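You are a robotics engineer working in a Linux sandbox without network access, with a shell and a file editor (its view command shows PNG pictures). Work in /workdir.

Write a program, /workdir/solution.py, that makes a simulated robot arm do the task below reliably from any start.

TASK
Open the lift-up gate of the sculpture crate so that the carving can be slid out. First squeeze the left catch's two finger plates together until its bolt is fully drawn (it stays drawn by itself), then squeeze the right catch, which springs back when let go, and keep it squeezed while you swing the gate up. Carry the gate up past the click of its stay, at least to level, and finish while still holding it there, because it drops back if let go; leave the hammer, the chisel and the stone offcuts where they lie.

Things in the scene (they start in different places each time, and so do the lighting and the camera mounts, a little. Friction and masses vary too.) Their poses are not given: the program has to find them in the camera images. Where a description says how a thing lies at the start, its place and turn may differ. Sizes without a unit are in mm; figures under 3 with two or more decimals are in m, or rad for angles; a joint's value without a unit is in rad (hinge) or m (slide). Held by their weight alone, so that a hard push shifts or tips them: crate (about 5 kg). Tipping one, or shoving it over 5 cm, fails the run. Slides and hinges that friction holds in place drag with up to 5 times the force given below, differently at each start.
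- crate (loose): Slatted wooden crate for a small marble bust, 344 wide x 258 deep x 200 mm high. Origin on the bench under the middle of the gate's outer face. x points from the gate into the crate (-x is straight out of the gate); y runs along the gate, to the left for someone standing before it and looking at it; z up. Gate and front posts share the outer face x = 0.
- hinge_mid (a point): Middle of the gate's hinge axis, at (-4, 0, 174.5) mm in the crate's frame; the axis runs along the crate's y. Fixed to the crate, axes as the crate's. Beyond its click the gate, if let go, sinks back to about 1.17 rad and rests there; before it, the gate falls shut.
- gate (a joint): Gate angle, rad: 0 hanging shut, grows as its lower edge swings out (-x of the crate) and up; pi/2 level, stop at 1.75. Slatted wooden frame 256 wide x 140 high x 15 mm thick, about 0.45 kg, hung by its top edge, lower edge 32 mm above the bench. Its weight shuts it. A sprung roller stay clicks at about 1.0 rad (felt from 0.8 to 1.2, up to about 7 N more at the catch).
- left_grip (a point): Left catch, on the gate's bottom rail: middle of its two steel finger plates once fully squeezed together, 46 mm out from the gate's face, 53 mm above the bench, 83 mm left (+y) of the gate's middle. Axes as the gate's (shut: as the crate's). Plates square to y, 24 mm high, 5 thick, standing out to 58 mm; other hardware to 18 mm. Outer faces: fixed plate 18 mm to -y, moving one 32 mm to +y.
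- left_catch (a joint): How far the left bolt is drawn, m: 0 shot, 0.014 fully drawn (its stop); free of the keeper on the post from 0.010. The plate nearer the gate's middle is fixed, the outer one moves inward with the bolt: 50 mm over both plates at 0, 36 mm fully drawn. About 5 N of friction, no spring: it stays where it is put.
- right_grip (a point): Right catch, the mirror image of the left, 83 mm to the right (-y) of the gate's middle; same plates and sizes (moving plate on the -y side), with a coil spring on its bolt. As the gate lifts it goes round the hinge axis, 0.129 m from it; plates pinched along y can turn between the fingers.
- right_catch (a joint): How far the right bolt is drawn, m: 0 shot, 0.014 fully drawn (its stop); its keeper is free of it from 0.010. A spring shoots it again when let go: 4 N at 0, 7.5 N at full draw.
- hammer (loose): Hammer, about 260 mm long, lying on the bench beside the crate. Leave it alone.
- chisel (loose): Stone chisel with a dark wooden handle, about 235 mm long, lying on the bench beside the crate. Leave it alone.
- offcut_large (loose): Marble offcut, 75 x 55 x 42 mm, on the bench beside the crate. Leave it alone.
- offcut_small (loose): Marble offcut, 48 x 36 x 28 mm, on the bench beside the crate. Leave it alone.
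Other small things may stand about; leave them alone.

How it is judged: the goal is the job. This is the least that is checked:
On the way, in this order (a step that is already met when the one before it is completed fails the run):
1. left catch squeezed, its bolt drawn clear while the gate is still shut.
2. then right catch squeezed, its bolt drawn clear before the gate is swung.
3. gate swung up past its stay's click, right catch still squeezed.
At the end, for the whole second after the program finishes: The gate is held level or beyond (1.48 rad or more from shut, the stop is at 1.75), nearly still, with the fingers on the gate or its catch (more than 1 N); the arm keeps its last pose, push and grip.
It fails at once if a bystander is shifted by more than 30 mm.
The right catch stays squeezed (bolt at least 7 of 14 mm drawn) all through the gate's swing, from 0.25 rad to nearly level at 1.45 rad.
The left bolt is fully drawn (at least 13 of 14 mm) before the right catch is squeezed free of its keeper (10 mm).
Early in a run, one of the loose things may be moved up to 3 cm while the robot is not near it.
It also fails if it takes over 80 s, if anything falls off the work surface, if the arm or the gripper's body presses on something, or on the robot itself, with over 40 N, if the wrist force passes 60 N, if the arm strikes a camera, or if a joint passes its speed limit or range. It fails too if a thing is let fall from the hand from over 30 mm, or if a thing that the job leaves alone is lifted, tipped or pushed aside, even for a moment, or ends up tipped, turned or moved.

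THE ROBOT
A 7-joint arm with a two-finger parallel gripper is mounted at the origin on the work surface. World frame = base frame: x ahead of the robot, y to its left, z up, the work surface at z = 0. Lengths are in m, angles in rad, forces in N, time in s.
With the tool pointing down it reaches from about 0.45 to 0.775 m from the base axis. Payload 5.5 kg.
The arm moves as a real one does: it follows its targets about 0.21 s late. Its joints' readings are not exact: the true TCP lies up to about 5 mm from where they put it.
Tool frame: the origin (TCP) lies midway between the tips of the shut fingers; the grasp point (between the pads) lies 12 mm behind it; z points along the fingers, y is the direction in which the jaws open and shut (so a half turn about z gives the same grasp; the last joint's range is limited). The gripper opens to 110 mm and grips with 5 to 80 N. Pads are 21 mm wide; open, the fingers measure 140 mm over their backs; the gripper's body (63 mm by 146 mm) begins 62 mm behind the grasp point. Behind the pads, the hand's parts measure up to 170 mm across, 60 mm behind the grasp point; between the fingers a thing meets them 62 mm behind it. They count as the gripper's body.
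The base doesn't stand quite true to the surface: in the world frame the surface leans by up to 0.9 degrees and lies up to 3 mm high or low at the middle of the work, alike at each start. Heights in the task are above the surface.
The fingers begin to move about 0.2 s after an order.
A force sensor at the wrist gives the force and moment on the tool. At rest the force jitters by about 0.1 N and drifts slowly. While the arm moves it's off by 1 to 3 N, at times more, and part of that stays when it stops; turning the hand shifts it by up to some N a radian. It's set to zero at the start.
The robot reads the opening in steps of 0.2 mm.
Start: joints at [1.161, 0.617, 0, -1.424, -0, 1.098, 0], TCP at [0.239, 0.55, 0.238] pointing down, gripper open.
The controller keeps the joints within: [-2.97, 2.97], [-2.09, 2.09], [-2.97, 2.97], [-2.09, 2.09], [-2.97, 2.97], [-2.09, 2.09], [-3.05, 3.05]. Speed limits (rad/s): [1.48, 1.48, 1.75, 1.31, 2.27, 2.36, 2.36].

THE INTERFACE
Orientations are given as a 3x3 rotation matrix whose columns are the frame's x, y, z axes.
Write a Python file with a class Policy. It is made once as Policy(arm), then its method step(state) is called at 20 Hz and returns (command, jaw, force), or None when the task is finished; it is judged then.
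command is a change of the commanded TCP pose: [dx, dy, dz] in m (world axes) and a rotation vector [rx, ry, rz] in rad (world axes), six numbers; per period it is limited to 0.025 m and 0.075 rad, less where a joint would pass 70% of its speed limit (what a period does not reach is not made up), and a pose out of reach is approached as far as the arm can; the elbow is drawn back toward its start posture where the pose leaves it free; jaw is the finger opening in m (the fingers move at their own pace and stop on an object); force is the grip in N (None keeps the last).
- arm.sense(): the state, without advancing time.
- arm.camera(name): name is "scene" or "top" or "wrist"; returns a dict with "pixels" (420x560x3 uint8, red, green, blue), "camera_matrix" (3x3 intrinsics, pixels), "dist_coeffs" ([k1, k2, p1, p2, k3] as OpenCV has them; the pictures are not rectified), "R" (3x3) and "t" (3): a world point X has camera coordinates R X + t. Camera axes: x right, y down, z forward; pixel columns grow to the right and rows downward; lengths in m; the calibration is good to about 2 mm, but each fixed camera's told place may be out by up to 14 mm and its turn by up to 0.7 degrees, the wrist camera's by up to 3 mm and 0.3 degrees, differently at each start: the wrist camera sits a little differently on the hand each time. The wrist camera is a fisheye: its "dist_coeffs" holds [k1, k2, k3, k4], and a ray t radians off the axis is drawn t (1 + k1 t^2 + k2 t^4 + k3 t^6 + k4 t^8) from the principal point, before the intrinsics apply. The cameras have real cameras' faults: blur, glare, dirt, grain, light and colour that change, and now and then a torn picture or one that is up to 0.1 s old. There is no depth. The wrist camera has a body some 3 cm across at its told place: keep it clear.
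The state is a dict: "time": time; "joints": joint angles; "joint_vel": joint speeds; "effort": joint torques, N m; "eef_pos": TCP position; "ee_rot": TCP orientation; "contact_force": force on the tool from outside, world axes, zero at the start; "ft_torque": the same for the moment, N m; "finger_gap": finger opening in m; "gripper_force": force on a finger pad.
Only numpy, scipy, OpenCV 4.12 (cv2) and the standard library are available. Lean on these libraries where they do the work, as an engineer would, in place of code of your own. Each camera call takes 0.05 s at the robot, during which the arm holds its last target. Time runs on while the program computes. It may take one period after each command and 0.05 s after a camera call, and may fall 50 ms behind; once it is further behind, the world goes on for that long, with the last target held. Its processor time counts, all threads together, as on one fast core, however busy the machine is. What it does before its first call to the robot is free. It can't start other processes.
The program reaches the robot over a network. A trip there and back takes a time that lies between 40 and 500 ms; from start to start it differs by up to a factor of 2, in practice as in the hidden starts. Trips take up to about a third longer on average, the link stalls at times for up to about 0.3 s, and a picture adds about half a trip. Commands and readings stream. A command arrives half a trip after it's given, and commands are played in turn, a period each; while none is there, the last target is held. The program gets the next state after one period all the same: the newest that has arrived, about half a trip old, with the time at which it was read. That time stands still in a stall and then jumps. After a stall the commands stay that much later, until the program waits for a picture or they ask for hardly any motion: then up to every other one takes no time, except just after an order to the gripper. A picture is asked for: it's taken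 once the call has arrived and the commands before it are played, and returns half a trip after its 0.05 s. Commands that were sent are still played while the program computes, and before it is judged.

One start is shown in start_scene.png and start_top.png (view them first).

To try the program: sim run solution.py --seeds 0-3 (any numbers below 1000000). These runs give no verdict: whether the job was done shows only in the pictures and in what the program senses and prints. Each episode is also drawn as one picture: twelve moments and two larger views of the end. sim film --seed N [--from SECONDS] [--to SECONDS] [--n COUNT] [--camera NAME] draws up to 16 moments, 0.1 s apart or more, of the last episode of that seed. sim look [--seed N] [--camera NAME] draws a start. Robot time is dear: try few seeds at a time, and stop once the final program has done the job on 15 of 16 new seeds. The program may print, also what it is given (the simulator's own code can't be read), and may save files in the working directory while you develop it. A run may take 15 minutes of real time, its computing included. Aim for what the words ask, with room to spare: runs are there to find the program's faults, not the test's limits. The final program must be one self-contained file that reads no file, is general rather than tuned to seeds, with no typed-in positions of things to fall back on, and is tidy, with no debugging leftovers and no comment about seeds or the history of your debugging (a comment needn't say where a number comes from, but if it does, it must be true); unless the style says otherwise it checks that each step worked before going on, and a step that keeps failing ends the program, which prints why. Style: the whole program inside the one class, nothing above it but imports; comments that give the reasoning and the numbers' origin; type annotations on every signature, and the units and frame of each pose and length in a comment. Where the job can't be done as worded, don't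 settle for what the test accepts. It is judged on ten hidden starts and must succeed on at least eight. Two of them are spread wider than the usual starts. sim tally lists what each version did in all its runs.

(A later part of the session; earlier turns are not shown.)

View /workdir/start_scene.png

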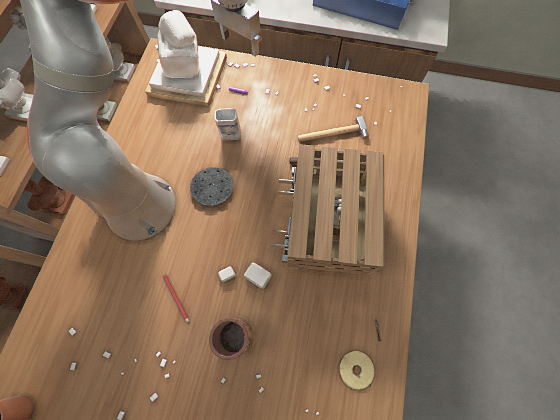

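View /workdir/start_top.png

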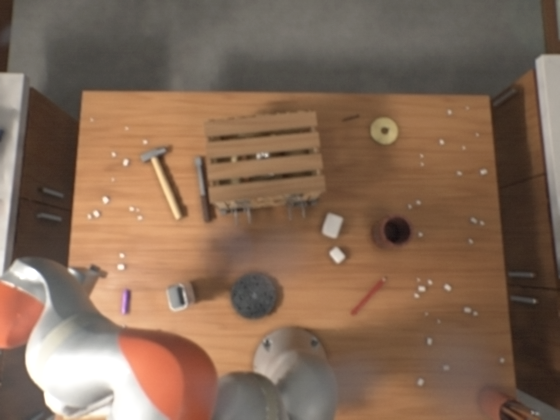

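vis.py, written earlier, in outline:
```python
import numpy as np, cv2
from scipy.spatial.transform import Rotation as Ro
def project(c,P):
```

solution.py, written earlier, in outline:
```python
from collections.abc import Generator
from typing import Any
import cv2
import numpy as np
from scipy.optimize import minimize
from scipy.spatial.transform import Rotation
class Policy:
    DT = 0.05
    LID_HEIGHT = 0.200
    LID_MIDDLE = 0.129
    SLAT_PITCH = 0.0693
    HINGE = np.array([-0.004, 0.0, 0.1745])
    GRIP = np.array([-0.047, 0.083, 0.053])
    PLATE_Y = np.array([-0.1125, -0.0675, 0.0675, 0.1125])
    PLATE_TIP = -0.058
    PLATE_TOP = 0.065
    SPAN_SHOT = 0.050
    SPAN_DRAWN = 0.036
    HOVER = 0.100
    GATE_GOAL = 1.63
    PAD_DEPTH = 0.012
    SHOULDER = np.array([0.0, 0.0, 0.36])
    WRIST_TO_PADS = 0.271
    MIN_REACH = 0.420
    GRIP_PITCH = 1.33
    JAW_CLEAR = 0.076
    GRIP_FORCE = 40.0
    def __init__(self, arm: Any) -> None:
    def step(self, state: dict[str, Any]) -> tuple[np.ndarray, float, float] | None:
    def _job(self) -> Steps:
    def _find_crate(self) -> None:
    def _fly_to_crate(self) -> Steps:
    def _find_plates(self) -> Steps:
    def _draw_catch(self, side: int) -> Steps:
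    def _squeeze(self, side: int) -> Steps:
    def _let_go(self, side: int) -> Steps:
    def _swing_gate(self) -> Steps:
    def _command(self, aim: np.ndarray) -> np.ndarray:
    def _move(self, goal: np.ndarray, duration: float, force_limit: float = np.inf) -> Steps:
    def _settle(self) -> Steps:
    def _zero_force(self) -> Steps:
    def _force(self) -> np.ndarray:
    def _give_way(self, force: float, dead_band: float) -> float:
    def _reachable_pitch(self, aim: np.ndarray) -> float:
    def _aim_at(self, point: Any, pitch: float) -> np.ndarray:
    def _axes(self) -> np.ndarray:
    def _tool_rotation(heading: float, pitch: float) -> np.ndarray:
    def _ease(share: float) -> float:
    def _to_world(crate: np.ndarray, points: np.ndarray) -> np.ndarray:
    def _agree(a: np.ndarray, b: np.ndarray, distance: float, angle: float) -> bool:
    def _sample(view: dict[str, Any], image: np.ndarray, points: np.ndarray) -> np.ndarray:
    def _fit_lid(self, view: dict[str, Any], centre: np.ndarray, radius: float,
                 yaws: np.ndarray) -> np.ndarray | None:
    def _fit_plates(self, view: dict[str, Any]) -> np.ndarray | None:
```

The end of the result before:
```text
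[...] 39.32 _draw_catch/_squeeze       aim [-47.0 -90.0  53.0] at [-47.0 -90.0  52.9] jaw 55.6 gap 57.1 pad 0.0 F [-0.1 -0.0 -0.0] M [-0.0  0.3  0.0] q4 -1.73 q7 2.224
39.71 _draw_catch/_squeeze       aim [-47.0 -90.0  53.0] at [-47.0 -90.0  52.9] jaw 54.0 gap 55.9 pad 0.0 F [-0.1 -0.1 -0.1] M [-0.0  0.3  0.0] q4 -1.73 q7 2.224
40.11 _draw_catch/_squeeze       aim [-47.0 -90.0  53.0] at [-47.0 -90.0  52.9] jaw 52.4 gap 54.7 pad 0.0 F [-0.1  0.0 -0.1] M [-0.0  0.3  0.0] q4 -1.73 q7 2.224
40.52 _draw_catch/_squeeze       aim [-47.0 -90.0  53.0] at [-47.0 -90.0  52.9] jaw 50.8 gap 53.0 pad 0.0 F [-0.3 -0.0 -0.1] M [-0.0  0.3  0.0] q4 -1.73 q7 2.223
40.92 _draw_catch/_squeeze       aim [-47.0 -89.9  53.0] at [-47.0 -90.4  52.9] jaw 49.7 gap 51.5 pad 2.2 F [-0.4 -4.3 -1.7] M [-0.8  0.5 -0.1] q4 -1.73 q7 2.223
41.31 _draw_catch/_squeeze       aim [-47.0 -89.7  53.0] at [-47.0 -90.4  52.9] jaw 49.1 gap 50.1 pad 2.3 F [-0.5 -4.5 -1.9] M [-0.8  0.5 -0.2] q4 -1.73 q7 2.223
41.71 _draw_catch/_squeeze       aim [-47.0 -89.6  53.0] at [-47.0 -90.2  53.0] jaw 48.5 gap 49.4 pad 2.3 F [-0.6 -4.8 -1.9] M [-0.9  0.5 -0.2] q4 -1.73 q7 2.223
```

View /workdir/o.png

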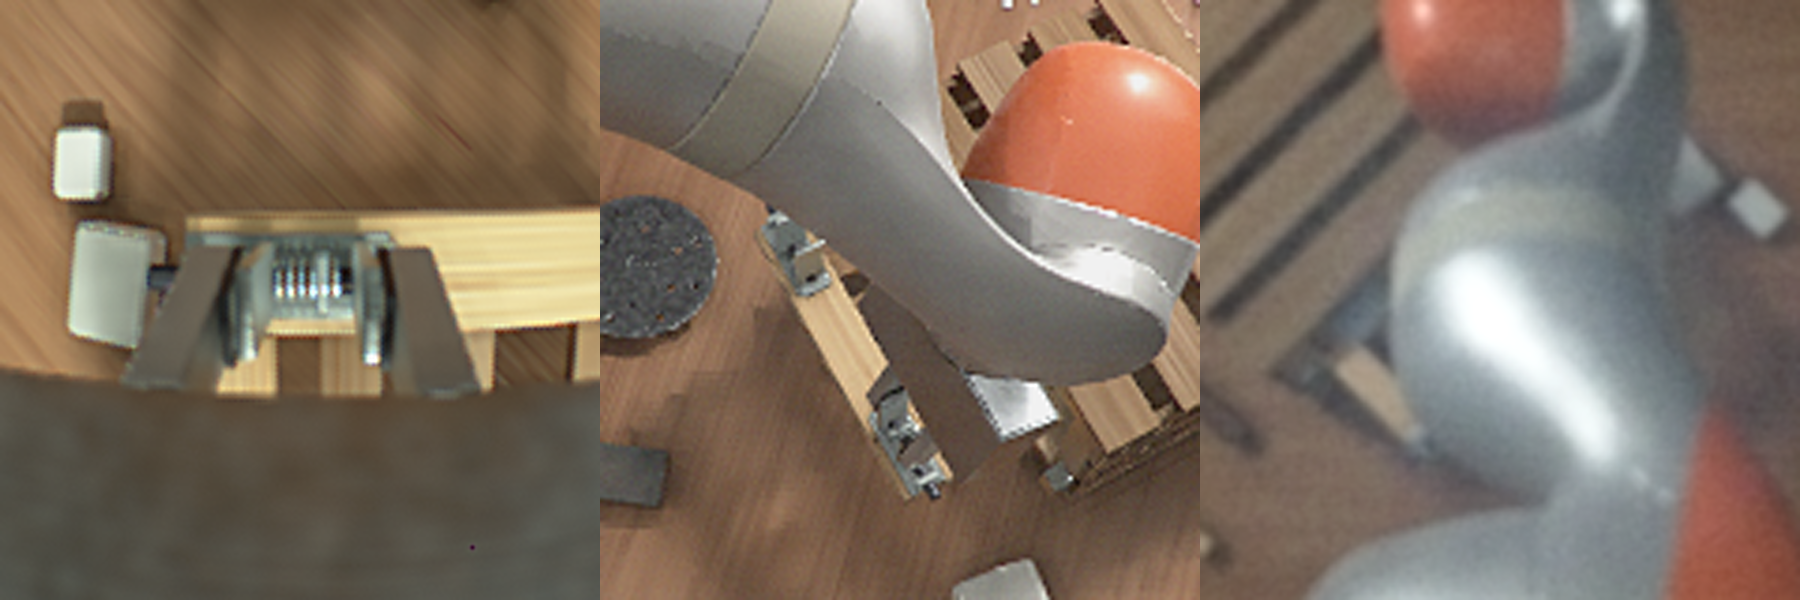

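```bash
cd /workdir; for s in $(seq 22 101); do echo $s $(sim look --seed $s --camera top | awk '{print $2}'); done > looks2.txt; cat > t4.py <<'E'
import pickle,cv2,numpy as np
from solution import Policy
from vis import project
P=Policy(None)
ref=pickle.load(open('data/start1.pkl','rb'))['top']
def feat(im):
    g=cv2.cvtColor(im,cv2.COLOR_RGB2GRAY).astype(np.float32)+10
    g=np.log(g); return np.clip(cv2.GaussianBlur(g,(0,0),2)-cv2.GaussianBlur(g,(0,0),10),-.3,.3)
F0=feat(ref['pixels']); mask=np.zeros(F0.shape,np.uint8); mask[100:410,365:500]=1; mask[100:245,85:125]=1; mask[325:375,250:335]=1
out=[];T=[]
for l in open('looks2.txt'):
    s,f=l.split(); im=cv2.imread(f)[...,::-1].copy(); F=feat(im)
    r=cv2.matchTemplate(F[40:420,320:560],F0[105:380,365:500],cv2.TM_CCOEFF_NORMED); _,_,_,(i,j)=cv2.minMaxLoc(r)
    W=np.array([[1,0,-(i-45)],[0,1,-(j-65)]],np.float32)
    try: cc,W=cv2.findTransformECC(F,F0,W,cv2.MOTION_AFFINE,(3,100,1e-5),mask,5)
    except Exception: print(s,'noalign'); continue
    al=cv2.warpAffine(im,W,(560,420),borderMode=cv2.BORDER_REPLICATE)
    v={**ref,'pixels':al}; p=P._fit_lid(v,np.array([.65,.1]),.5,np.radians(np.arange(-60,91,2)))
    if p is None: print(s,'none'); continue
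    P.crate=p
    a=P._aim_at([-.047,.09,.055],1.33);b=P._aim_at([-.047,-.09,.055],1.33)
    out.append((int(s),cc,p[0],p[1],np.degrees(p[3]),np.hypot(*p[:2]),np.degrees(p[3]-np.arctan2(p[1],p[0])),np.hypot(*a[:2]),np.degrees(P._reachable_pitch(a)),np.degrees(P._reachable_pitch(b))))
    Y,X=np.meshgrid(np.arange(.3,-.35,-.002),np.arange(.1,-.25,-.002))
    T.append(cv2.remap(al,project(v,P._to_world(p,np.dstack([X,Y,0*X+.042]))),None,1))
o=np.array(out);o2=o[o[:,1]>.6];np.set_printoptions(precision=3,suppress=True,linewidth=200)
print(len(o2),'seed cc x y yaw r rel rleft pitchL pitchR');print(np.percentile(o2,[0,5,25,50,75,95,100],axis=0))
for k in (5,6,7): print(o2[np.argsort(o2[:,k])[[0,1,2,3,-2,-1]]])
T=np.array(T)[o[:,1]>.6].astype(np.float32); T/=T.mean((1,2),keepdims=True)
m=np.clip(np.vstack([T.mean(0),T.max(0)])*80,0,255).astype(np.uint8)[...,::-1].copy()
for dy in (0,175): cv2.rectangle(m,(int((.3+.125)/.002),dy+68),(int((.3+.14)/.002),dy+79),(0,0,255))
cv2.imwrite('o.png',cv2.resize(m,None,fx=3,fy=3))
E
python3 t4.py
```

View /workdir/o.png

```text
79 noalign
48 seed cc x y yaw r rel rleft pitchL pitchR
[[ 22.      0.602   0.465  -0.005  -8.      0.491 -18.973   0.442  76.203  76.203]
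 [ 27.7     0.611   0.536   0.06    0.7     0.547 -11.488   0.454  76.203  76.203]
 [ 47.75    0.641   0.563   0.099  23.      0.581   5.226   0.504  76.203  76.203]
 [ 65.5     0.668   0.596   0.133  40.      0.61   29.241   0.534  76.203  76.203]
 [ 85.25    0.722   0.621   0.16   54.5     0.64   43.738   0.559  76.203  76.203]
 [ 98.65    0.761   0.646   0.215  76.6     0.657  59.84    0.621  79.294  76.203]
 [101.      0.829   0.668   0.225  86.      0.698  73.074   0.676  85.142  79.355]]
[[ 90.      0.688   0.465   0.159  26.      0.491   7.053   0.442  85.142  79.355]
 [ 29.      0.641   0.527   0.13   48.      0.543  34.11    0.456  80.787  76.203]
 [ 86.      0.721   0.534   0.118  46.      0.547  33.499   0.461  79.756  76.203]
 [ 65.      0.649   0.541   0.085  12.      0.548   3.101   0.503  76.203  76.203]
 [ 91.      0.727   0.629   0.217  24.      0.666   4.956   0.617  76.203  76.203]
 [ 59.      0.653   0.668   0.203   6.      0.698 -10.864   0.676  76.203  76.203]]
[[ 98.      0.829   0.584   0.113  -8.      0.595 -18.973   0.588  76.203  76.203]
 [ 47.      0.615   0.625   0.177   0.      0.65  -15.813   0.637  76.203  76.203]
 [ 63.      0.645   0.563   0.16    4.      0.585 -11.823   0.566  76.203  76.203]
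 [ 59.      0.653   0.668   0.203   6.      0.698 -10.864   0.676  76.203  76.203]
 [ 97.      0.61    0.621   0.141  82.      0.637  69.202   0.536  76.203  76.203]
 [ 60.      0.671   0.634   0.145  86.      0.65   73.074   0.551  76.203  76.203]]
[[ 90.      0.688   0.465   0.159  26.      0.491   7.053   0.442  85.142  79.355]
 [ 70.      0.636   0.548   0.065  62.      0.552  55.278   0.452  76.891  76.203]
 [ 56.      0.651   0.55    0.041  54.      0.552  49.69    0.453  78.438  76.203]
 [ 29.      0.641   0.527   0.13   48.      0.543  34.11    0.456  80.787  76.203]
 [ 47.      0.615   0.625   0.177   0.      0.65  -15.813   0.637  76.203  76.203]
 [ 59.      0.653   0.668   0.203   6.      0.698 -10.864   0.676  76.203  76.203]]
```

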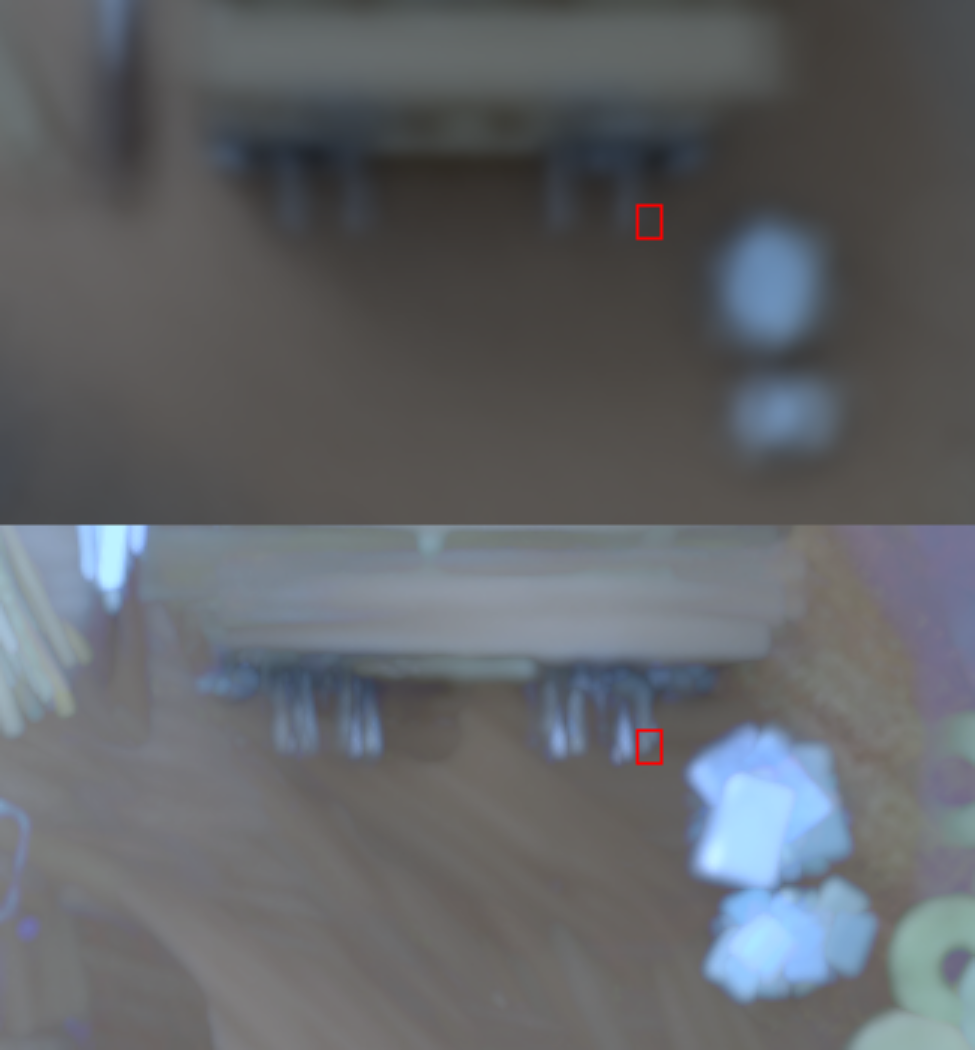

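```bash
cd /workdir; cat > solution.py <<'E'
from collections.abc import Generator, Sequence
from typing import Any

import cv2
import numpy as np
from scipy.optimize import minimize
from scipy.spatial.transform import Rotation


class Policy:
    """Draws the crate's left catch, then lifts the gate by its squeezed right catch.

    The fixed cameras find the crate roughly by the gaps in its lid. The wrist camera
    sharpens that, first on the lid and then on the finger plates; being on the hand, it
    shares most of the arm's own position error, which so drops out. Touch centres the
    fingers on each catch, and the wrist force keeps the hand from fighting the crate.

    Units are m, rad, N and s. The frames are the task's: world, crate and tool.
    A crate pose is [x, y, z, yaw] of the crate frame in the world frame.
    An aim is [x, y, z, heading, pitch] in the world frame: the grasp point, the azimuth
    that the fingers lean toward and their angle below the horizontal. The jaws stay level.
    A side is +1 for the left catch and -1 for the right one.
    """

    # Each part of the job is a generator that yields one arm command a period.
    Steps = Generator[np.ndarray, None, Any]
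    DT = 0.05  # s, the control period
    TRIES = 3  # attempts at a step before the program gives up

    # The crate, in m in the crate frame; from the task's description unless noted.
    LID_HEIGHT = 0.200
    LID_MIDDLE = 0.129  # x of the middle one of the lid's three gaps: half the depth
    SLAT_PITCH = 0.0693  # x from gap to gap, measured in a rectified picture of the lid
    HINGE = np.array([-0.004, 0.0, 0.1745])
    PLATE_TIP = -0.058  # x of the finger plates' free ends
    PLATE_TOP = 0.065  # z of their upper edges
    FIXED_FACE = 0.065  # |y| of a fixed plate's outer face: 83 - 18 mm
    PLATE_THICKNESS = 0.005
    SPAN_SHOT = 0.050  # over both plates of a catch
    SPAN_DRAWN = 0.036

    # Where the grasp point goes, in m in the crate frame.
    GRIP_X = -0.047  # the 21 mm pads lie just inside the plates' ends
    GRIP_Z = 0.055  # the fingertips, 12 mm lower, stay about level with the 42 mm offcut's top
    HOVER_Z = 0.100  # the fingertips pass 23 mm over the plates
    OVER_LID = (0.04, 0.0, 0.37)  # with LID_PITCH, the wrist camera sees the whole lid
    BEFORE_LID = (-0.055, 0.0, 0.27)  # the way down to the plates clears the lid's edge from here

    # The hand's pitch, in rad below the horizontal.
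    LID_PITCH = 1.10
    GRIP_PITCH = 1.43  # leans the body away from the gate; flatter nears the wrist's singularity
    MAX_GRIP_PITCH = 1.61  # any steeper and the 63 mm body meets the hinges

    # The arm, in m. The lengths are a KUKA iiwa 14's, which fit the given start pose.
    PAD_DEPTH = 0.012  # from the grasp point to the TCP, along tool z
    WRIST_TO_PADS = 0.271  # from the wrist's centre to the grasp point, along tool z
    SHOULDER = np.array([0.0, 0.0, 0.36])  # world frame
    MIN_REACH = 0.419  # shoulder to wrist; the elbow's limit of 2.09 rad is at 0.412

    JAW_CLEAR = 0.070  # m, 10 mm to spare on each side of an undrawn catch
    GATE_GOAL = 1.63  # rad, past level and 15 mm of arc short of the stop

    def __init__(self, arm: Any) -> None:
        self.arm = arm
        self.state: dict[str, Any] = {}
        self.job = self._job()
        self.jaw = 0.0  # m; shut fingers hide the least from the wrist camera
        self.grip_force = 20.0  # N
        self.crate = np.zeros(4)  # the best crate pose so far
        self.left_span = self.SPAN_SHOT  # m, over the left catch's plates
        self.aim = np.zeros(5)  # the last aim commanded
        self.tcp = np.zeros(3)  # m, commanded TCP position, world frame
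        self.rot = np.eye(3)  # commanded tool orientation, world frame
        self.force_zero = np.zeros(3)  # N, the wrist sensor's offset, world axes

    def step(self, state: dict[str, Any]) -> tuple[np.ndarray, float, float] | None:
        """Runs the job for one period; ends when it is done or a step has failed for good."""
        self.state = state
        try:
            return next(self.job), self.jaw, self.grip_force
        except StopIteration:
            print("Done: the gate is held above level by its squeezed right catch.")
        except RuntimeError as reason:
            print(f"Stopped: {reason}.")
        return None

    # ---- The job ----

    def _job(self) -> Steps:
        """The whole task, in the order asked for."""
        self._find_crate()
        yield from self._fly_to_crate()
        yield from self._locate()
        yield from self._draw_catch(1)
        self.left_span = self.SPAN_DRAWN
        yield from self._let_go()
        yield from self._draw_catch(-1)
        yield from self._swing_gate()

    def _find_crate(self) -> None:
        """Takes a rough crate pose from the fixed cameras."""
        # The search covers a square of +-0.5 m (world frame) over the bench ahead of the arm.
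        # The lid looks the same after a half turn, so half a turn of yaws is searched: those
        # with the gate toward the base or toward the robot's right.
        centre, yaws = np.array([0.65, 0.1]), np.radians(np.arange(-54, 126, 2))
        found: list[np.ndarray] = []
        for _ in range(self.TRIES):
            fits = [self._fit_lid(self.arm.camera(name), centre, 0.5, yaws) for name in ("top", "scene")]
            found = [pose for pose in fits if pose is not None] or found
            # Each camera may be out by 14 mm, and by as much again through its turn.
            if len(found) == 2 and self._agree(found[0], found[1], 0.06, 0.12):
                self.crate = np.mean(found, axis=0)
                return
        if not found:
            raise RuntimeError("neither fixed camera shows the crate's lid")
        self.crate = found[0]  # enough to fly by: the wrist camera has to confirm it

    def _fly_to_crate(self) -> Steps:
        """Brings the hand over the lid, with its camera on the side away from the gate."""
        self.tcp, self.rot = self.state["eef_pos"].copy(), self.state["ee_rot"].copy()
        heading = np.arctan2(self.rot[1, 0], self.rot[0, 0]) % (2 * np.pi)
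        self.aim = np.r_[self.tcp - self.PAD_DEPTH * self.rot[:, 2], heading, np.pi / 2]
        yield from self._move(self.aim + [0, 0, 0.10, 0, 0], 1.0)  # up, away from the clutter
        # On the gate's side the camera would strike the crate, so the hand makes about a half
        # turn, which takes the last joint to one end of its range. Which end leaves room
        # depends on how the crate is turned from the arm's plane; what is still missing, the
        # controller finds by swinging the elbow. The threshold is about the angle between the
        # gate's middle and a catch as seen from the base, so the right catch gets the room.
        if self.crate[3] - np.arctan2(self.crate[1], self.crate[0]) < -0.17:
            self.aim[3] -= 2 * np.pi
        yield from self._move(self._aim_at(self.OVER_LID, self.LID_PITCH), 4.5)

    def _locate(self) -> Steps:
        """Fixes the crate pose to a few mm with the wrist camera, starting over the lid."""
        for attempt in range(self.TRIES):
            if attempt:
                yield from self._return_over_lid()
            yield from self._look_at_lid()
            by_lid = self.crate
            yield from self._move(self._aim_at(self.BEFORE_LID, self.GRIP_PITCH), 1.3)
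            # Plates far from where the lid put them mean that the crate was moved in between.
            if (yield from self._look_at_plates()) and self._agree(self.crate, by_lid, 0.02, np.inf):
                return
        raise RuntimeError("the wrist camera does not find the finger plates under the lid")

    def _return_over_lid(self) -> Steps:
        """Climbs from in front of the gate back to where the lid is seen."""
        yield from self._move(self._aim_at(self.BEFORE_LID, self.GRIP_PITCH), 1.3)
        self.jaw = 0.0
        yield from self._move(self._aim_at(self.OVER_LID, self.LID_PITCH), 1.3)

    def _look_at_lid(self) -> Steps:
        """Refines the crate pose on the lid, whose long gaps give the best yaw."""
        for shift in (0.0, 0.03, -0.03):  # m along crate y: a new view gets round glare and dirt
            if shift:
                point = np.add(self.OVER_LID, [0, shift, 0])
                yield from self._move(self._aim_at(point, self.LID_PITCH), 0.8)
            yield from self._settle()
            middle = self._to_world(self.crate, np.array([self.LID_MIDDLE, 0, 0]))[:2]
            yaws = self.crate[3] + np.radians(np.arange(-14, 14.1, 0.5))
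            pose = self._fit_lid(self.arm.camera("wrist"), middle, 0.26, yaws)
            # Allows for a 3 cm move on top of the fixed cameras' error, but not for a whole slat.
            if pose is not None and self._agree(pose, self.crate, 0.06, np.inf):
                self.crate = pose
                return
        raise RuntimeError("the wrist camera does not show the lid where it should be")

    def _look_at_plates(self) -> Steps:
        """Refines the crate's position on the plates; True once two pictures agree on it."""
        fits: list[np.ndarray] = []
        # Viewpoints (y, z) in m in the crate frame, all with the hand's body above the lid.
        for y, z in ((0.0, 0.18), (0.0, 0.155), (0.015, 0.165), (-0.015, 0.165)):
            yield from self._move(self._aim_at((self.BEFORE_LID[0], y, z), self.GRIP_PITCH), 0.9)
            yield from self._settle()
            pose = self._fit_plates(self.arm.camera("wrist"))
            if pose is None:
                continue
            for other in fits:
                if self._agree(pose, other, 0.004, np.inf):
                    self.crate = (pose + other) / 2
                    return True
            fits.append(pose)
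        return False

    def _draw_catch(self, side: int) -> Steps:
        """Squeezes a catch until its bolt is fully drawn, and keeps hold of it."""
        name = "left" if side > 0 else "right"
        for attempt in range(self.TRIES):
            if attempt:
                yield from self._let_go()
                yield from self._return_over_lid()
                yield from self._locate()
            if not (yield from self._straddle(side)):
                trouble = f"the fingers do not get down beside the {name} catch"
                continue
            yield from self._centre()
            # 40 N beats the left bolt's worst drag of 5 x 5 N; each retry squeezes harder.
            yield from self._squeeze(side, 40.0 + 15.0 * attempt)
            if self._holds_drawn_catch(0.0005):
                return
            trouble = f"the {name} catch reads {self.state['finger_gap'] * 1000:.1f} mm when squeezed, not 36"
        yield from self._let_go()
        raise RuntimeError(trouble)

    def _straddle(self, side: int) -> Steps:
        """Lowers the open fingers on both sides of a catch; True if they got there untouched."""
        y = side * (self.FIXED_FACE + self.SPAN_SHOT / 2)
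        goal = self._aim_at((self.GRIP_X, y, self.GRIP_Z), self.GRIP_PITCH)
        if self._reachable_pitch(goal) > self.MAX_GRIP_PITCH:
            raise RuntimeError("the crate stands too near the base for the hand to fit before its gate")
        self.jaw = self.JAW_CLEAR
        yield from self._move(self._aim_at((self.GRIP_X, y, self.HOVER_Z), self.GRIP_PITCH), 2.0)
        yield from self._settle()
        yield from self._zero_force()
        bump = 8.0  # N, well over the sensor's error while moving
        if not (yield from self._move(goal, 2.0, bump)):
            return False
        yield from self._settle()
        missed = np.linalg.norm(self._grasp_point() - goal[:3])
        return missed < 0.004 and np.linalg.norm(self._force()) < bump

    def _centre(self) -> Steps:
        """Closes the fingers gently onto the plates and centres the hand on them by touch."""
        yield from self._zero_force()
        self.grip_force = 5.0  # N, the least there is, so that a lone finger stalls on its plate
        for _ in range(80):
            # 10 mm/s lets the first touch be read before a moving plate has given way much.
            self.jaw = max(self.jaw - 0.010 * self.DT, self.SPAN_SHOT)
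            yield np.zeros(6)
            slack = self.state["finger_gap"] - self.SPAN_SHOT
            if slack < 0.0005:  # m, two to three steps of the reading: centred already
                break
            if self.state["gripper_force"] > 1.0:
                # One finger touches, so the hand is off by half the slack, the way it is pushed.
                across = self._axes()[:, 1]
                offset = (self._grasp_point() - self.aim[:3]) @ across + np.sign(self._force()[1]) * slack / 2
                yield from self._move(self.aim + np.r_[offset * across, 0, 0], 0.5)
                break
        self.jaw = self.SPAN_SHOT
        yield from self._settle()

    def _squeeze(self, side: int, grip_force: float) -> Steps:
        """Closes on a centred catch with grip_force (N) without pushing the crate sideways."""
        self.grip_force = grip_force
        across = self._axes()[:, 1]
        held = 0
        for _ in range(200):
            push = self._force()[1]
            # 6 mm/s, slowing to a halt between 6 and 12 N of side force, while the hand gives way.
            closing = 0.006 * self.DT * np.clip(2 - abs(push) / 6, 0, 1)
            # Both fingers move but only one plate does, so the hand follows by half the travel.
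            follow = closing / 2 if self.jaw > self.SPAN_DRAWN else 0.0
            self.jaw = max(self.jaw - closing, self.SPAN_DRAWN - 0.006)
            shift = self._give_way(push, 1.0) - side * follow
            yield self._command(self.aim + np.r_[shift * across, 0, 0])
            held += self.jaw < self.SPAN_DRAWN
            if held * self.DT > 1.6:  # s: the link's and the fingers' delay, then the grip's build-up
                return

    def _let_go(self) -> Steps:
        """Opens the fingers and lifts them clear of the plates."""
        self.jaw = self.JAW_CLEAR
        for _ in range(60):
            yield np.zeros(6)
            if self.state["finger_gap"] > self.JAW_CLEAR - 0.005:
                break
        else:
            raise RuntimeError("the fingers do not open")
        yield from self._move(np.r_[self.aim[:2], self.crate[2] + self.HOVER_Z, self.aim[3:]], 1.0)

    def _swing_gate(self) -> Steps:
        """Carries the squeezed right catch round the hinge to GATE_GOAL and holds it there."""
        # Nearly four times the spring's 7.5 N, yet light enough for the plates to turn in the pads.
        self.grip_force = 28.0
        # Positions here are in m in the crate frame.
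        start = (self.aim[:3] - self.crate[:3]) @ self._axes()
        spoke = (start - self.HINGE) * [1, 0, 1]
        pivot = start - spoke  # on the hinge axis, as far as it is known; the force corrects it
        angle, count = 0.0, round(9.0 / self.DT)  # 9 s keep the catch under 35 mm/s
        for i in range(1, count + 1):
            turn = self.GATE_GOAL * self._ease(i / count) - angle
            angle += turn
            # The hand cannot turn all the way with the gate: it would end up lying on the lid.
            # It spends its turning on the stay's click, where it leads the gate a little. The
            # pads' friction then helps instead of adding to a lift that could rock the crate.
            lead = np.interp(angle, [0.6, 0.75, 1.05, 1.2], [0.1, 1.15, 1.15, 0.1])
            pitch = self._reachable_pitch(self.aim) + lead * turn
            turned = Rotation.from_euler("y", angle).apply(spoke)
            # Any force along the spoke or the axis is the hand fighting the hinge. The dead band
            # of 3 N is the sensor's error while moving.
            force = self._force()
            for direction in (turned / np.linalg.norm(turned), np.array([0.0, 1.0, 0.0])):
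                pivot += direction * self._give_way(force @ direction, 3.0)
            yield self._command(np.r_[self._to_world(self.crate, pivot + turned), self.aim[3], pitch])
            # Nothing is retried from here: letting go would drop the gate.
            if not self._holds_drawn_catch(0.003):
                raise RuntimeError(f"the right catch slipped from the fingers at {angle:.2f} rad")
            if np.linalg.norm(force) > 30.0:  # N, three times the gate's weight and stay together
                raise RuntimeError(f"the gate is blocked at {angle:.2f} rad")
        yield from self._settle()
        if not self._holds_drawn_catch(0.003) or np.linalg.norm(self._grasp_point() - self.aim[:3]) > 0.006:
            raise RuntimeError("the hand is not holding the catch at the top of the swing")

    # ---- Motion and touch ----

    def _command(self, aim: np.ndarray) -> np.ndarray:
        """The change of TCP pose (m and rad, world axes) that takes the hand to an aim."""
        self.aim = aim
        rot = Rotation.from_euler("ZYX", [aim[3], self._reachable_pitch(aim) - np.pi / 2, np.pi]).as_matrix()
        tcp = aim[:3] + self.PAD_DEPTH * rot[:, 2]
        change = np.r_[tcp - self.tcp, Rotation.from_matrix(rot @ self.rot.T).as_rotvec()]
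        self.tcp, self.rot = tcp, rot
        return change

    def _move(self, goal: np.ndarray, duration: float, force_limit: float = np.inf) -> Steps:
        """Goes straight to the aim goal in duration (s); False if force_limit (N) stopped it."""
        start, count = self.aim, round(duration / self.DT)
        for i in range(1, count + 1):
            if np.linalg.norm(self._force()) > force_limit:
                return False
            yield self._command(start + (goal - start) * self._ease(i / count))
        return True

    def _settle(self) -> Steps:
        """Waits until the hand is still: for at least its lag and the link's, at most 3 s."""
        for i in range(60):
            before = self.state
            yield np.zeros(6)
            elapsed = self.state["time"] - before["time"]  # s, zero while the link stalls
            if i >= 10 and np.linalg.norm(self.state["eef_pos"] - before["eef_pos"]) < 0.002 * elapsed:
                break  # slower than 2 mm/s
        # The controller drops what a period does not reach. With the hand free, the reading tells
        # where its target really is, and the next command makes up the difference.
        if self.state["gripper_force"] < 0.5:
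            self.tcp, self.rot = self.state["eef_pos"].copy(), self.state["ee_rot"].copy()

    def _zero_force(self) -> Steps:
        """Takes the wrist sensor's present reading, with the hand free, as its zero."""
        readings = []
        for _ in range(4):
            yield np.zeros(6)
            readings.append(self.state["contact_force"])
        self.force_zero = np.mean(readings, axis=0)

    def _force(self) -> np.ndarray:
        """The force on the tool, in N along the crate's axes."""
        return (self.state["contact_force"] - self.force_zero) @ self._axes()

    def _grasp_point(self) -> np.ndarray:
        """The measured grasp point, in m in the world frame."""
        return self.state["eef_pos"] - self.PAD_DEPTH * self.state["ee_rot"][:, 2]

    def _holds_drawn_catch(self, slack: float) -> bool:
        """Whether the pads press on a catch whose bolt is within slack (m) of fully drawn."""
        # Firmly pressed, the opening reads some 0.4 mm short; 2 mm short is not the catch.
        excess = self.state["finger_gap"] - self.SPAN_DRAWN
        return bool(-0.002 < excess < slack and self.state["gripper_force"] > 10.0)

    def _give_way(self, force: float, dead_band: float) -> float:
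        """How far (m) to yield in one period to a force (N) beyond its dead band (N)."""
        # The arm measures about 10 N/mm in contact, so 0.08 mm/s per N relaxes a force in a little
        # over a second: twice the loop's delay, which keeps it from ringing. At most 3 mm/s.
        excess = force - np.clip(force, -dead_band, dead_band)
        return self.DT * float(np.clip(8e-5 * excess, -0.003, 0.003))

    def _reachable_pitch(self, aim: np.ndarray) -> float:
        """The aim's pitch (rad), steepened as far as it takes to keep the elbow off its limit."""
        pitches = aim[4] + np.arange(0.0, 0.5, 0.001)
        fingers = np.c_[np.outer(np.cos(pitches), [np.cos(aim[3]), np.sin(aim[3])]), -np.sin(pitches)]
        reach = np.linalg.norm(aim[:3] - self.WRIST_TO_PADS * fingers - self.SHOULDER, axis=1)
        return float(pitches[np.argmax(np.minimum(reach, self.MIN_REACH))])

    def _aim_at(self, point: Sequence[float] | np.ndarray, pitch: float) -> np.ndarray:
        """The aim at a point (m, crate frame) with a pitch (rad) and the jaws along the gate."""
        return np.r_[self._to_world(self.crate, np.asarray(point)), self.crate[3], pitch]

    def _axes(self) -> np.ndarray:
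        """The crate's axes in the world frame, as columns."""
        return Rotation.from_euler("z", self.crate[3]).as_matrix()

    @staticmethod
    def _ease(share: float) -> float:
        """The share of a path done after a share of its time, starting and ending at rest."""
        return share * share * (3 - 2 * share)

    @staticmethod
    def _to_world(crate: np.ndarray, points: np.ndarray) -> np.ndarray:
        """Takes points (m) from the frame of a crate pose to the world frame."""
        return points @ Rotation.from_euler("z", crate[3]).as_matrix().T + crate[:3]

    @staticmethod
    def _agree(a: np.ndarray, b: np.ndarray, distance: float, angle: float) -> bool:
        """Whether two crate poses lie within a distance (m) and an angle (rad) of each other."""
        return bool(np.linalg.norm(a[:3] - b[:3]) < distance and abs(a[3] - b[3]) < angle)

    # ---- Vision ----

    @staticmethod
    def _sample(view: dict[str, Any], image: np.ndarray, points: np.ndarray) -> np.ndarray:
        """The values of a one-channel image at a view's projection of points (m, world frame)."""
        lens = cv2.fisheye if len(view["dist_coeffs"]) == 4 else cv2
        pixels = lens.projectPoints(points.reshape(-1, 1, 3), cv2.Rodrigues(view["R"])[0], view["t"],
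                                    view["camera_matrix"], view["dist_coeffs"])[0]
        grid = pixels.reshape(len(points), -1, 2).astype(np.float32)
        values = cv2.remap(image, grid, None, cv2.INTER_LINEAR, borderMode=cv2.BORDER_REPLICATE)
        return values.reshape(points.shape[:-1])

    def _fit_lid(self, view: dict[str, Any], centre: np.ndarray, radius: float,
                 yaws: np.ndarray) -> np.ndarray | None:
        """The crate pose at which three dark gaps show best in a view, or None if none do.

        Searches radius (m) about centre ([x, y] in m, world frame) at each of yaws (rad).
        """
        slat, beside = 18, 5  # cells from gap to gap, and from a gap's middle onto the wood
        cell = self.SLAT_PITCH / slat  # m, about a fixed camera's pixel
        half = int(radius / cell)
        ticks = np.arange(-half, half + 1) * cell
        x, y = np.meshgrid(centre[0] + ticks, centre[1] + ticks)
        # Wood is brightest in red, and the logarithm makes contrast independent of the light.
        red = np.log(cv2.GaussianBlur(view["pixels"][..., 0].astype(np.float32), (0, 0), 0.8) + 10)
        plan = self._sample(view, red, np.dstack([x, y, np.full_like(x, self.LID_HEIGHT)]))
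        best, pose = 0.12, None  # a lid scores 0.2 to 0.35
        for yaw in yaws:
            turned = cv2.warpAffine(plan, cv2.getRotationMatrix2D((half, half), np.degrees(yaw), 1),
                                    plan.shape, borderMode=cv2.BORDER_REPLICATE)
            dark = np.minimum(np.roll(turned, beside, 1), np.roll(turned, -beside, 1)) - turned
            # Clipped so that no single black thing counts for much, and averaged over a gap's
            # 0.32 m between the side walls; the geometric mean then asks for all three gaps.
            gap = cv2.blur(np.clip(dark, 0, 0.35), (3, round(0.32 / cell)))
            gaps = np.cbrt(gap * np.roll(gap, slat, 1) * np.roll(gap, -slat, 1))
            _, score, _, (column, row) = cv2.minMaxLoc(gaps)
            if score > best:
                origin = np.array([ticks[column] - self.LID_MIDDLE, ticks[row], 0])  # m, turned axes
                best, pose = score, np.r_[self._to_world(np.r_[centre, 0, yaw], origin), yaw]
        return pose

    def _fit_plates(self, view: dict[str, Any]) -> np.ndarray | None:
        """The crate pose shifted onto the four plates in a wrist view, or None if they don't show.

        The plates' places give y, their ends x, and their spread in the picture z.
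        """
        # Their upper edges are thin steel strips, brighter and bluer than the wood around them.
        colour = np.log(cv2.GaussianBlur(view["pixels"].astype(np.float32), (0, 0), 0.7) + 8)
        steel = colour[..., 2] - 0.6 * colour[..., 0]
        # Probes in m in the crate frame: on each strip and on both sides, 15 mm each way from its end.
        inner = self.FIXED_FACE + self.PLATE_THICKNESS / 2
        outer = self.FIXED_FACE - self.PLATE_THICKNESS / 2
        strips = [-outer - self.SPAN_SHOT, -inner, inner, outer + self.left_span]
        along = np.arange(-0.015, 0.016, 0.002)
        y, aside, x = np.meshgrid(strips, [-0.0055, 0, 0.0055], self.PLATE_TIP + along, indexing="ij")
        probes = self._to_world(self.crate, np.stack([x, y + aside, np.full_like(x, self.PLATE_TOP)], -1))

        def evidence(shifts: np.ndarray) -> np.ndarray:
            """For each shift (m, world frame) and plate: near 1 if a strip shows and ends there."""
            values = self._sample(view, steel, probes + shifts.reshape(-1, 1, 1, 1, 3))
            # tanh keeps a glint from outweighing the rest of a strip.
            ridge = np.tanh((values[:, :, 1] - (values[:, :, 0] + values[:, :, 2]) / 2) / 0.4)
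            return ridge[..., along > 0].mean(-1) - 0.7 * np.abs(ridge[..., along < 0].mean(-1))

        # A grid wide enough for a 3 cm move and finer than a strip, then a search between its points.
        dx, dy = np.meshgrid(np.arange(-0.032, 0.033, 0.004), np.arange(-0.04, 0.041, 0.002))
        grid = np.c_[dx.ravel(), dy.ravel(), np.zeros(dx.size)] @ self._axes().T
        shift = grid[evidence(grid).mean(-1).argmax()]
        for size in (0.004, 0.002):
            simplex = shift + size * np.vstack([np.zeros(3), np.eye(3)])
            shift = minimize(lambda v: -evidence(v).mean(), shift, method="Nelder-Mead",
                             options={"initial_simplex": simplex, "xatol": 1e-4, "fatol": 1e-3}).x
        pose = self.crate + np.r_[shift, 0]
        # A plate scores 0.3 to 0.9; one may be lost in glare. The bench's and the arm's errors
        # together keep the true height under 15 mm.
        seen = np.count_nonzero(evidence(shift) > 0.15)
        return pose if seen >= 3 and abs(pose[2]) < 0.015 else None
E
cat > summ.py <<'E'
import pickle,sys,numpy as np
from scipy.spatial.transform import Rotation as Ro
np.set_printoptions(precision=1,suppress=True,linewidth=200,floatmode='fixed',sign=' ')
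for f in sys.argv[1:]:
    log,pics,fits=pickle.load(open(f,'rb')); c=log[-1]['crate'];R=Ro.from_euler('z',c[3]).as_matrix()
    print(f,'r %.3f rel %.0f'%(np.hypot(*c[:2]),np.degrees(c[3]-np.arctan2(c[1],c[0]))))
    segs=[]
    for l in log:
        k=[w for w in ('_straddle','_centre','_squeeze','_swing_gate','_let_go','_locate','_fly') if w in l['ph']]
        k=k[0] if k else None
        if k is None: continue
        if not segs or segs[-1][0]!=k: segs.append((k,[]))
        segs[-1][1].append(l)
    for k,L in segs:
        if k in('_let_go',): continue
        F=np.array([l['f'] for l in L]);Q=np.array([l['st']['joints'] for l in L]);s=L[-1]['st']
        print('  %-11s t %.1f'%(k,s['time']),'Fmax',np.abs(F).max(0),'Fend',F[-1],'aim',(L[-1]['aim'][:3]-c[:3])@R*1e3,'gap %.1f padmax %.0f'%(s['finger_gap']*1e3,max(l['st']['gripper_force'] for l in L)),'pitch %.0f'%np.degrees(np.arctan2(-s['ee_rot'][2,2],s['ee_rot'][:,2]@R[:,0])),'|q3| %.2f q4 %.3f q6 %.2f |q7| %.3f'%(abs(Q[:,2]).max(),Q[:,3].min(),Q[:,5].min(),abs(Q[:,6]).max()))
E
mkdir -p old; mv data/r_* old/; cat solution.py devtail.py > dev.py; sim run dev.py --seeds 12,21,60; python3 summ.py data/r_*
```

```text
seed 12: ran (50.07 s, 0.4 s of it while the program computed)
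  peaks (forces smoothed over 0.04 s; joint_speed as a share of its limit): {'wrist_N': 10.85, 'joint_speed': 0.34}
  printed:
    lid [ 0.6015  0.1242  0.     -0.1745]
    lid [ 0.6033  0.1122  0.     -0.1745]
    lid [ 0.6022  0.1171  0.     -0.1658]
    plates [ 0.6037  0.1193  0.0019 -0.1658]
    plates [ 0.6023  0.1196  0.0022 -0.1658]
    Done: the gate is held above level by its squeezed right catch.
    q4min -1.932 q7max 0.000 q6 0.43..1.47 gap 0.0356 pad 28.0
    /workdir/data/r_26116_603_-16.pkl
seed 21: ran (50.82 s, 0.23 s of it while the program computed)
  peaks (forces smoothed over 0.04 s; joint_speed as a share of its limit): {'wrist_N': 12.61, 'joint_speed': 0.41}
  printed:
    lid [0.4935 0.0603 0.     0.1047]
    lid [0.4832 0.0476 0.     0.1047]
    lid [0.4814 0.047  0.     0.1222]
    plates [ 0.4843  0.0479 -0.001   0.1222]
    plates [ 4.837e-01  4.760e-02 -4.000e-04  1.222e-01]
    Done: the gate is held above level by its squeezed right catch.
    q4min -2.070 q7max 3.040 q6 0.29..1.51 gap 0.0356 pad 28.0
    /workdir/data/r_26123_483_012.pkl
seed 60: ran (51.07 s, 0.14 s of it while the program computed)
  peaks (forces smoothed over 0.04 s; joint_speed as a share of its limit): {'wrist_N': 11.22, 'joint_speed': 0.36}
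  printed:
    lid [0.6315 0.1077 0.     1.4661]
    lid [0.62   0.1089 0.     1.4661]
    lid [0.6168 0.1172 0.     1.4486]
    plates [6.1860e-01 1.1840e-01 1.4000e-03 1.4486e+00]
    plates [0.6187 0.119  0.0016 1.4486]
    Done: the gate is held above level by its squeezed right catch.
    q4min -1.766 q7max 1.905 q6 0.57..1.50 gap 0.0358 pad 28.0
    /workdir/data/r_26111_618_144.pkl
seed 12 drawn, picture: /workdir/pics/film_13_12.png
seed 21 drawn, picture: /workdir/pics/film_13_21.png
seed 60 drawn, picture: /workdir/pics/film_13_60.png
3 run
data/r_26111_618_144.pkl r 0.630 rel 72
  _fly        t 6.1 Fmax [ 1.8  2.0  1.9] Fend [ 0.2  2.0  0.2] aim [ 30.6  -7.6 368.5] gap 0.5 padmax 0 pitch 64 |q3| 0.25 q4 -1.424 q6 1.10 |q7| 1.483
  _locate     t 11.6 Fmax [ 2.2  2.6  1.6] Fend [ 0.8  1.1 -0.2] aim [-56.7   1.7 153.5] gap 0.5 padmax 0 pitch 82 |q3| 0.18 q4 -1.467 q6 0.90 |q7| 1.639
  _straddle   t 17.2 Fmax [ 1.9  1.9  0.7] Fend [ 0.4  0.2  0.5] aim [-47.0  90.0  55.0] gap 69.9 padmax 0 pitch 82 |q3| 0.09 q4 -1.766 q6 0.57 |q7| 1.668
  _centre     t 20.6 Fmax [ 0.9  5.2  3.0] Fend [-0.3  1.2  0.7] aim [-47.0  88.5  55.0] gap 50.1 padmax 3 pitch 82 |q3| 0.10 q4 -1.762 q6 0.57 |q7| 1.673
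  _squeeze    t 24.6 Fmax [ 1.6  6.9  3.8] Fend [-1.3 -0.8 -3.7] aim [-47.0  81.9  55.0] gap 35.6 padmax 40 pitch 82 |q3| 0.10 q4 -1.757 q6 0.57 |q7| 1.675
  _straddle   t 31.6 Fmax [ 1.0  1.5  1.0] Fend [-0.1  0.1 -0.2] aim [-47.0 -90.0  55.0] gap 69.9 padmax 0 pitch 82 |q3| 0.10 q4 -1.740 q6 0.63 |q7| 1.687
  _centre     t 35.2 Fmax [ 0.7  4.5  2.2] Fend [-0.6  0.0  1.2] aim [-47.0 -91.3  55.0] gap 50.1 padmax 3 pitch 82 |q3| 0.08 q4 -1.101 q6 0.94 |q7| 1.670
  _squeeze    t 39.2 Fmax [ 0.5  2.3  1.5] Fend [ 0.2  1.4  0.9] aim [-47.0 -84.2  55.0] gap 35.6 padmax 40 pitch 82 |q3| 0.08 q4 -1.128 q6 0.92 |q7| 1.670
  _swing_gate t 48.7 Fmax [  7.8   3.2  10.3] Fend [-4.8  2.3 -6.1] aim [-121.2  -84.2  224.5] gap 35.8 padmax 40 pitch 118 |q3| 0.24 q4 -1.156 q6 0.92 |q7| 1.905
data/r_26116_603_-16.pkl r 0.615 rel -21
  _fly        t 6.3 Fmax [ 1.5  1.6  1.2] Fend [ 0.1 -0.6 -0.2] aim [ 39.6  -1.7 367.9] gap 0.5 padmax 0 pitch 64 |q3| 0.04 q4 -1.531 q6 0.83 |q7| 2.502
  _locate     t 11.7 Fmax [ 1.2  1.0  1.6] Fend [ 0.1  0.2  0.4] aim [-55.5  -2.5 152.9] gap 0.5 padmax 0 pitch 82 |q3| 0.04 q4 -1.733 q6 0.67 |q7| 2.677
  _straddle   t 17.3 Fmax [ 0.7  0.7  1.0] Fend [-0.1 -0.1 -0.2] aim [-47.0  90.0  55.0] gap 69.9 padmax 0 pitch 82 |q3| 0.05 q4 -1.733 q6 0.58 |q7| 2.671
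  _centre     t 20.4 Fmax [ 0.3  0.2  0.3] Fend [-0.0 -0.0  0.1] aim [-47.0  90.0  55.0] gap 50.1 padmax 0 pitch 82 |q3| 0.05 q4 -1.573 q6 0.58 |q7| 2.527
  _squeeze    t 24.3 Fmax [ 0.5  3.1  1.8] Fend [-0.5 -1.2  1.4] aim [-47.0  83.0  55.0] gap 35.6 padmax 40 pitch 82 |q3| 0.06 q4 -1.586 q6 0.57 |q7| 2.539
  _straddle   t 31.2 Fmax [ 1.0  1.0  1.2] Fend [-0.0  0.2 -0.2] aim [-47.0 -90.0  55.0] gap 69.9 padmax 0 pitch 82 |q3| 0.05 q4 -1.812 q6 0.43 |q7| 2.845
  _centre     t 34.4 Fmax [ 0.2  3.4  0.9] Fend [-0.1  3.4 -0.7] aim [-47.0 -90.0  55.0] gap 50.1 padmax 3 pitch 82 |q3| 0.03 q4 -1.808 q6 0.43 |q7| 2.849
  _squeeze    t 38.3 Fmax [ 1.8  3.4  3.1] Fend [-1.6  1.2  2.5] aim [-47.0 -82.8  55.0] gap 35.6 padmax 40 pitch 82 |q3| 0.03 q4 -1.808 q6 0.43 |q7| 2.849
  _swing_gate t 47.9 Fmax [  8.7   4.3  10.0] Fend [-7.6 -3.6 -6.4] aim [-121.2  -82.9  224.6] gap 35.6 padmax 40 pitch 118 |q3| 0.06 q4 -1.932 q6 0.44 |q7| 2.931
data/r_26123_483_012.pkl r 0.486 rel 1
  _fly        t 6.2 Fmax [ 1.7  1.9  2.0] Fend [-0.8  0.9  0.1] aim [  45.1    4.9  370.7] gap 0.5 padmax 0 pitch 64 |q3| 0.48 q4 -1.898 q6 0.70 |q7| 2.921
  _locate     t 11.7 Fmax [ 1.1  1.1  1.5] Fend [-0.0  0.0  0.1] aim [-57.6  -0.5 155.7] gap 0.5 padmax 0 pitch 87 |q3| 0.61 q4 -2.070 q6 0.63 |q7| 3.040
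  _straddle   t 17.3 Fmax [ 0.9  0.8  0.8] Fend [-0.0  0.1  0.2] aim [-47.0  90.0  55.0] gap 69.9 padmax 0 pitch 84 |q3| 0.43 q4 -2.070 q6 0.33 |q7| 2.976
  _centre     t 20.7 Fmax [ 0.5  9.4  1.0] Fend [ 0.1 -0.2 -0.1] aim [-47.0  88.8  55.0] gap 50.1 padmax 4 pitch 84 |q3| 0.27 q4 -2.070 q6 0.33 |q7| 2.925
  _squeeze    t 24.7 Fmax [ 1.4  7.8  1.4] Fend [-1.1 -1.2  1.4] aim [-47.0  82.2  55.0] gap 35.6 padmax 40 pitch 84 |q3| 0.27 q4 -2.070 q6 0.33 |q7| 2.923
  _straddle   t 31.6 Fmax [ 1.3  1.0  1.1] Fend [-0.3  0.3 -0.1] aim [-47.0 -90.0  55.0] gap 69.9 padmax 0 pitch 83 |q3| 0.35 q4 -2.070 q6 0.29 |q7| 2.952
  _centre     t 35.0 Fmax [ 0.6  4.4  2.0] Fend [ 0.4  2.1  2.0] aim [-47.0 -91.1  55.0] gap 50.1 padmax 5 pitch 83 |q3| 0.07 q4 -2.070 q6 0.29 |q7| 2.683
  _squeeze    t 39.0 Fmax [ 1.3  3.2  3.5] Fend [-1.2  1.4  3.5] aim [-47.0 -83.9  55.0] gap 35.6 padmax 40 pitch 83 |q3| 0.06 q4 -2.070 q6 0.29 |q7| 2.789
  _swing_gate t 48.5 Fmax [ 10.8   5.2  12.6] Fend [-7.6 -0.8 -4.6] aim [-122.2  -83.8  224.5] gap 35.6 padmax 40 pitch 129 |q3| 0.14 q4 -2.070 q6 0.29 |q7| 2.951
```

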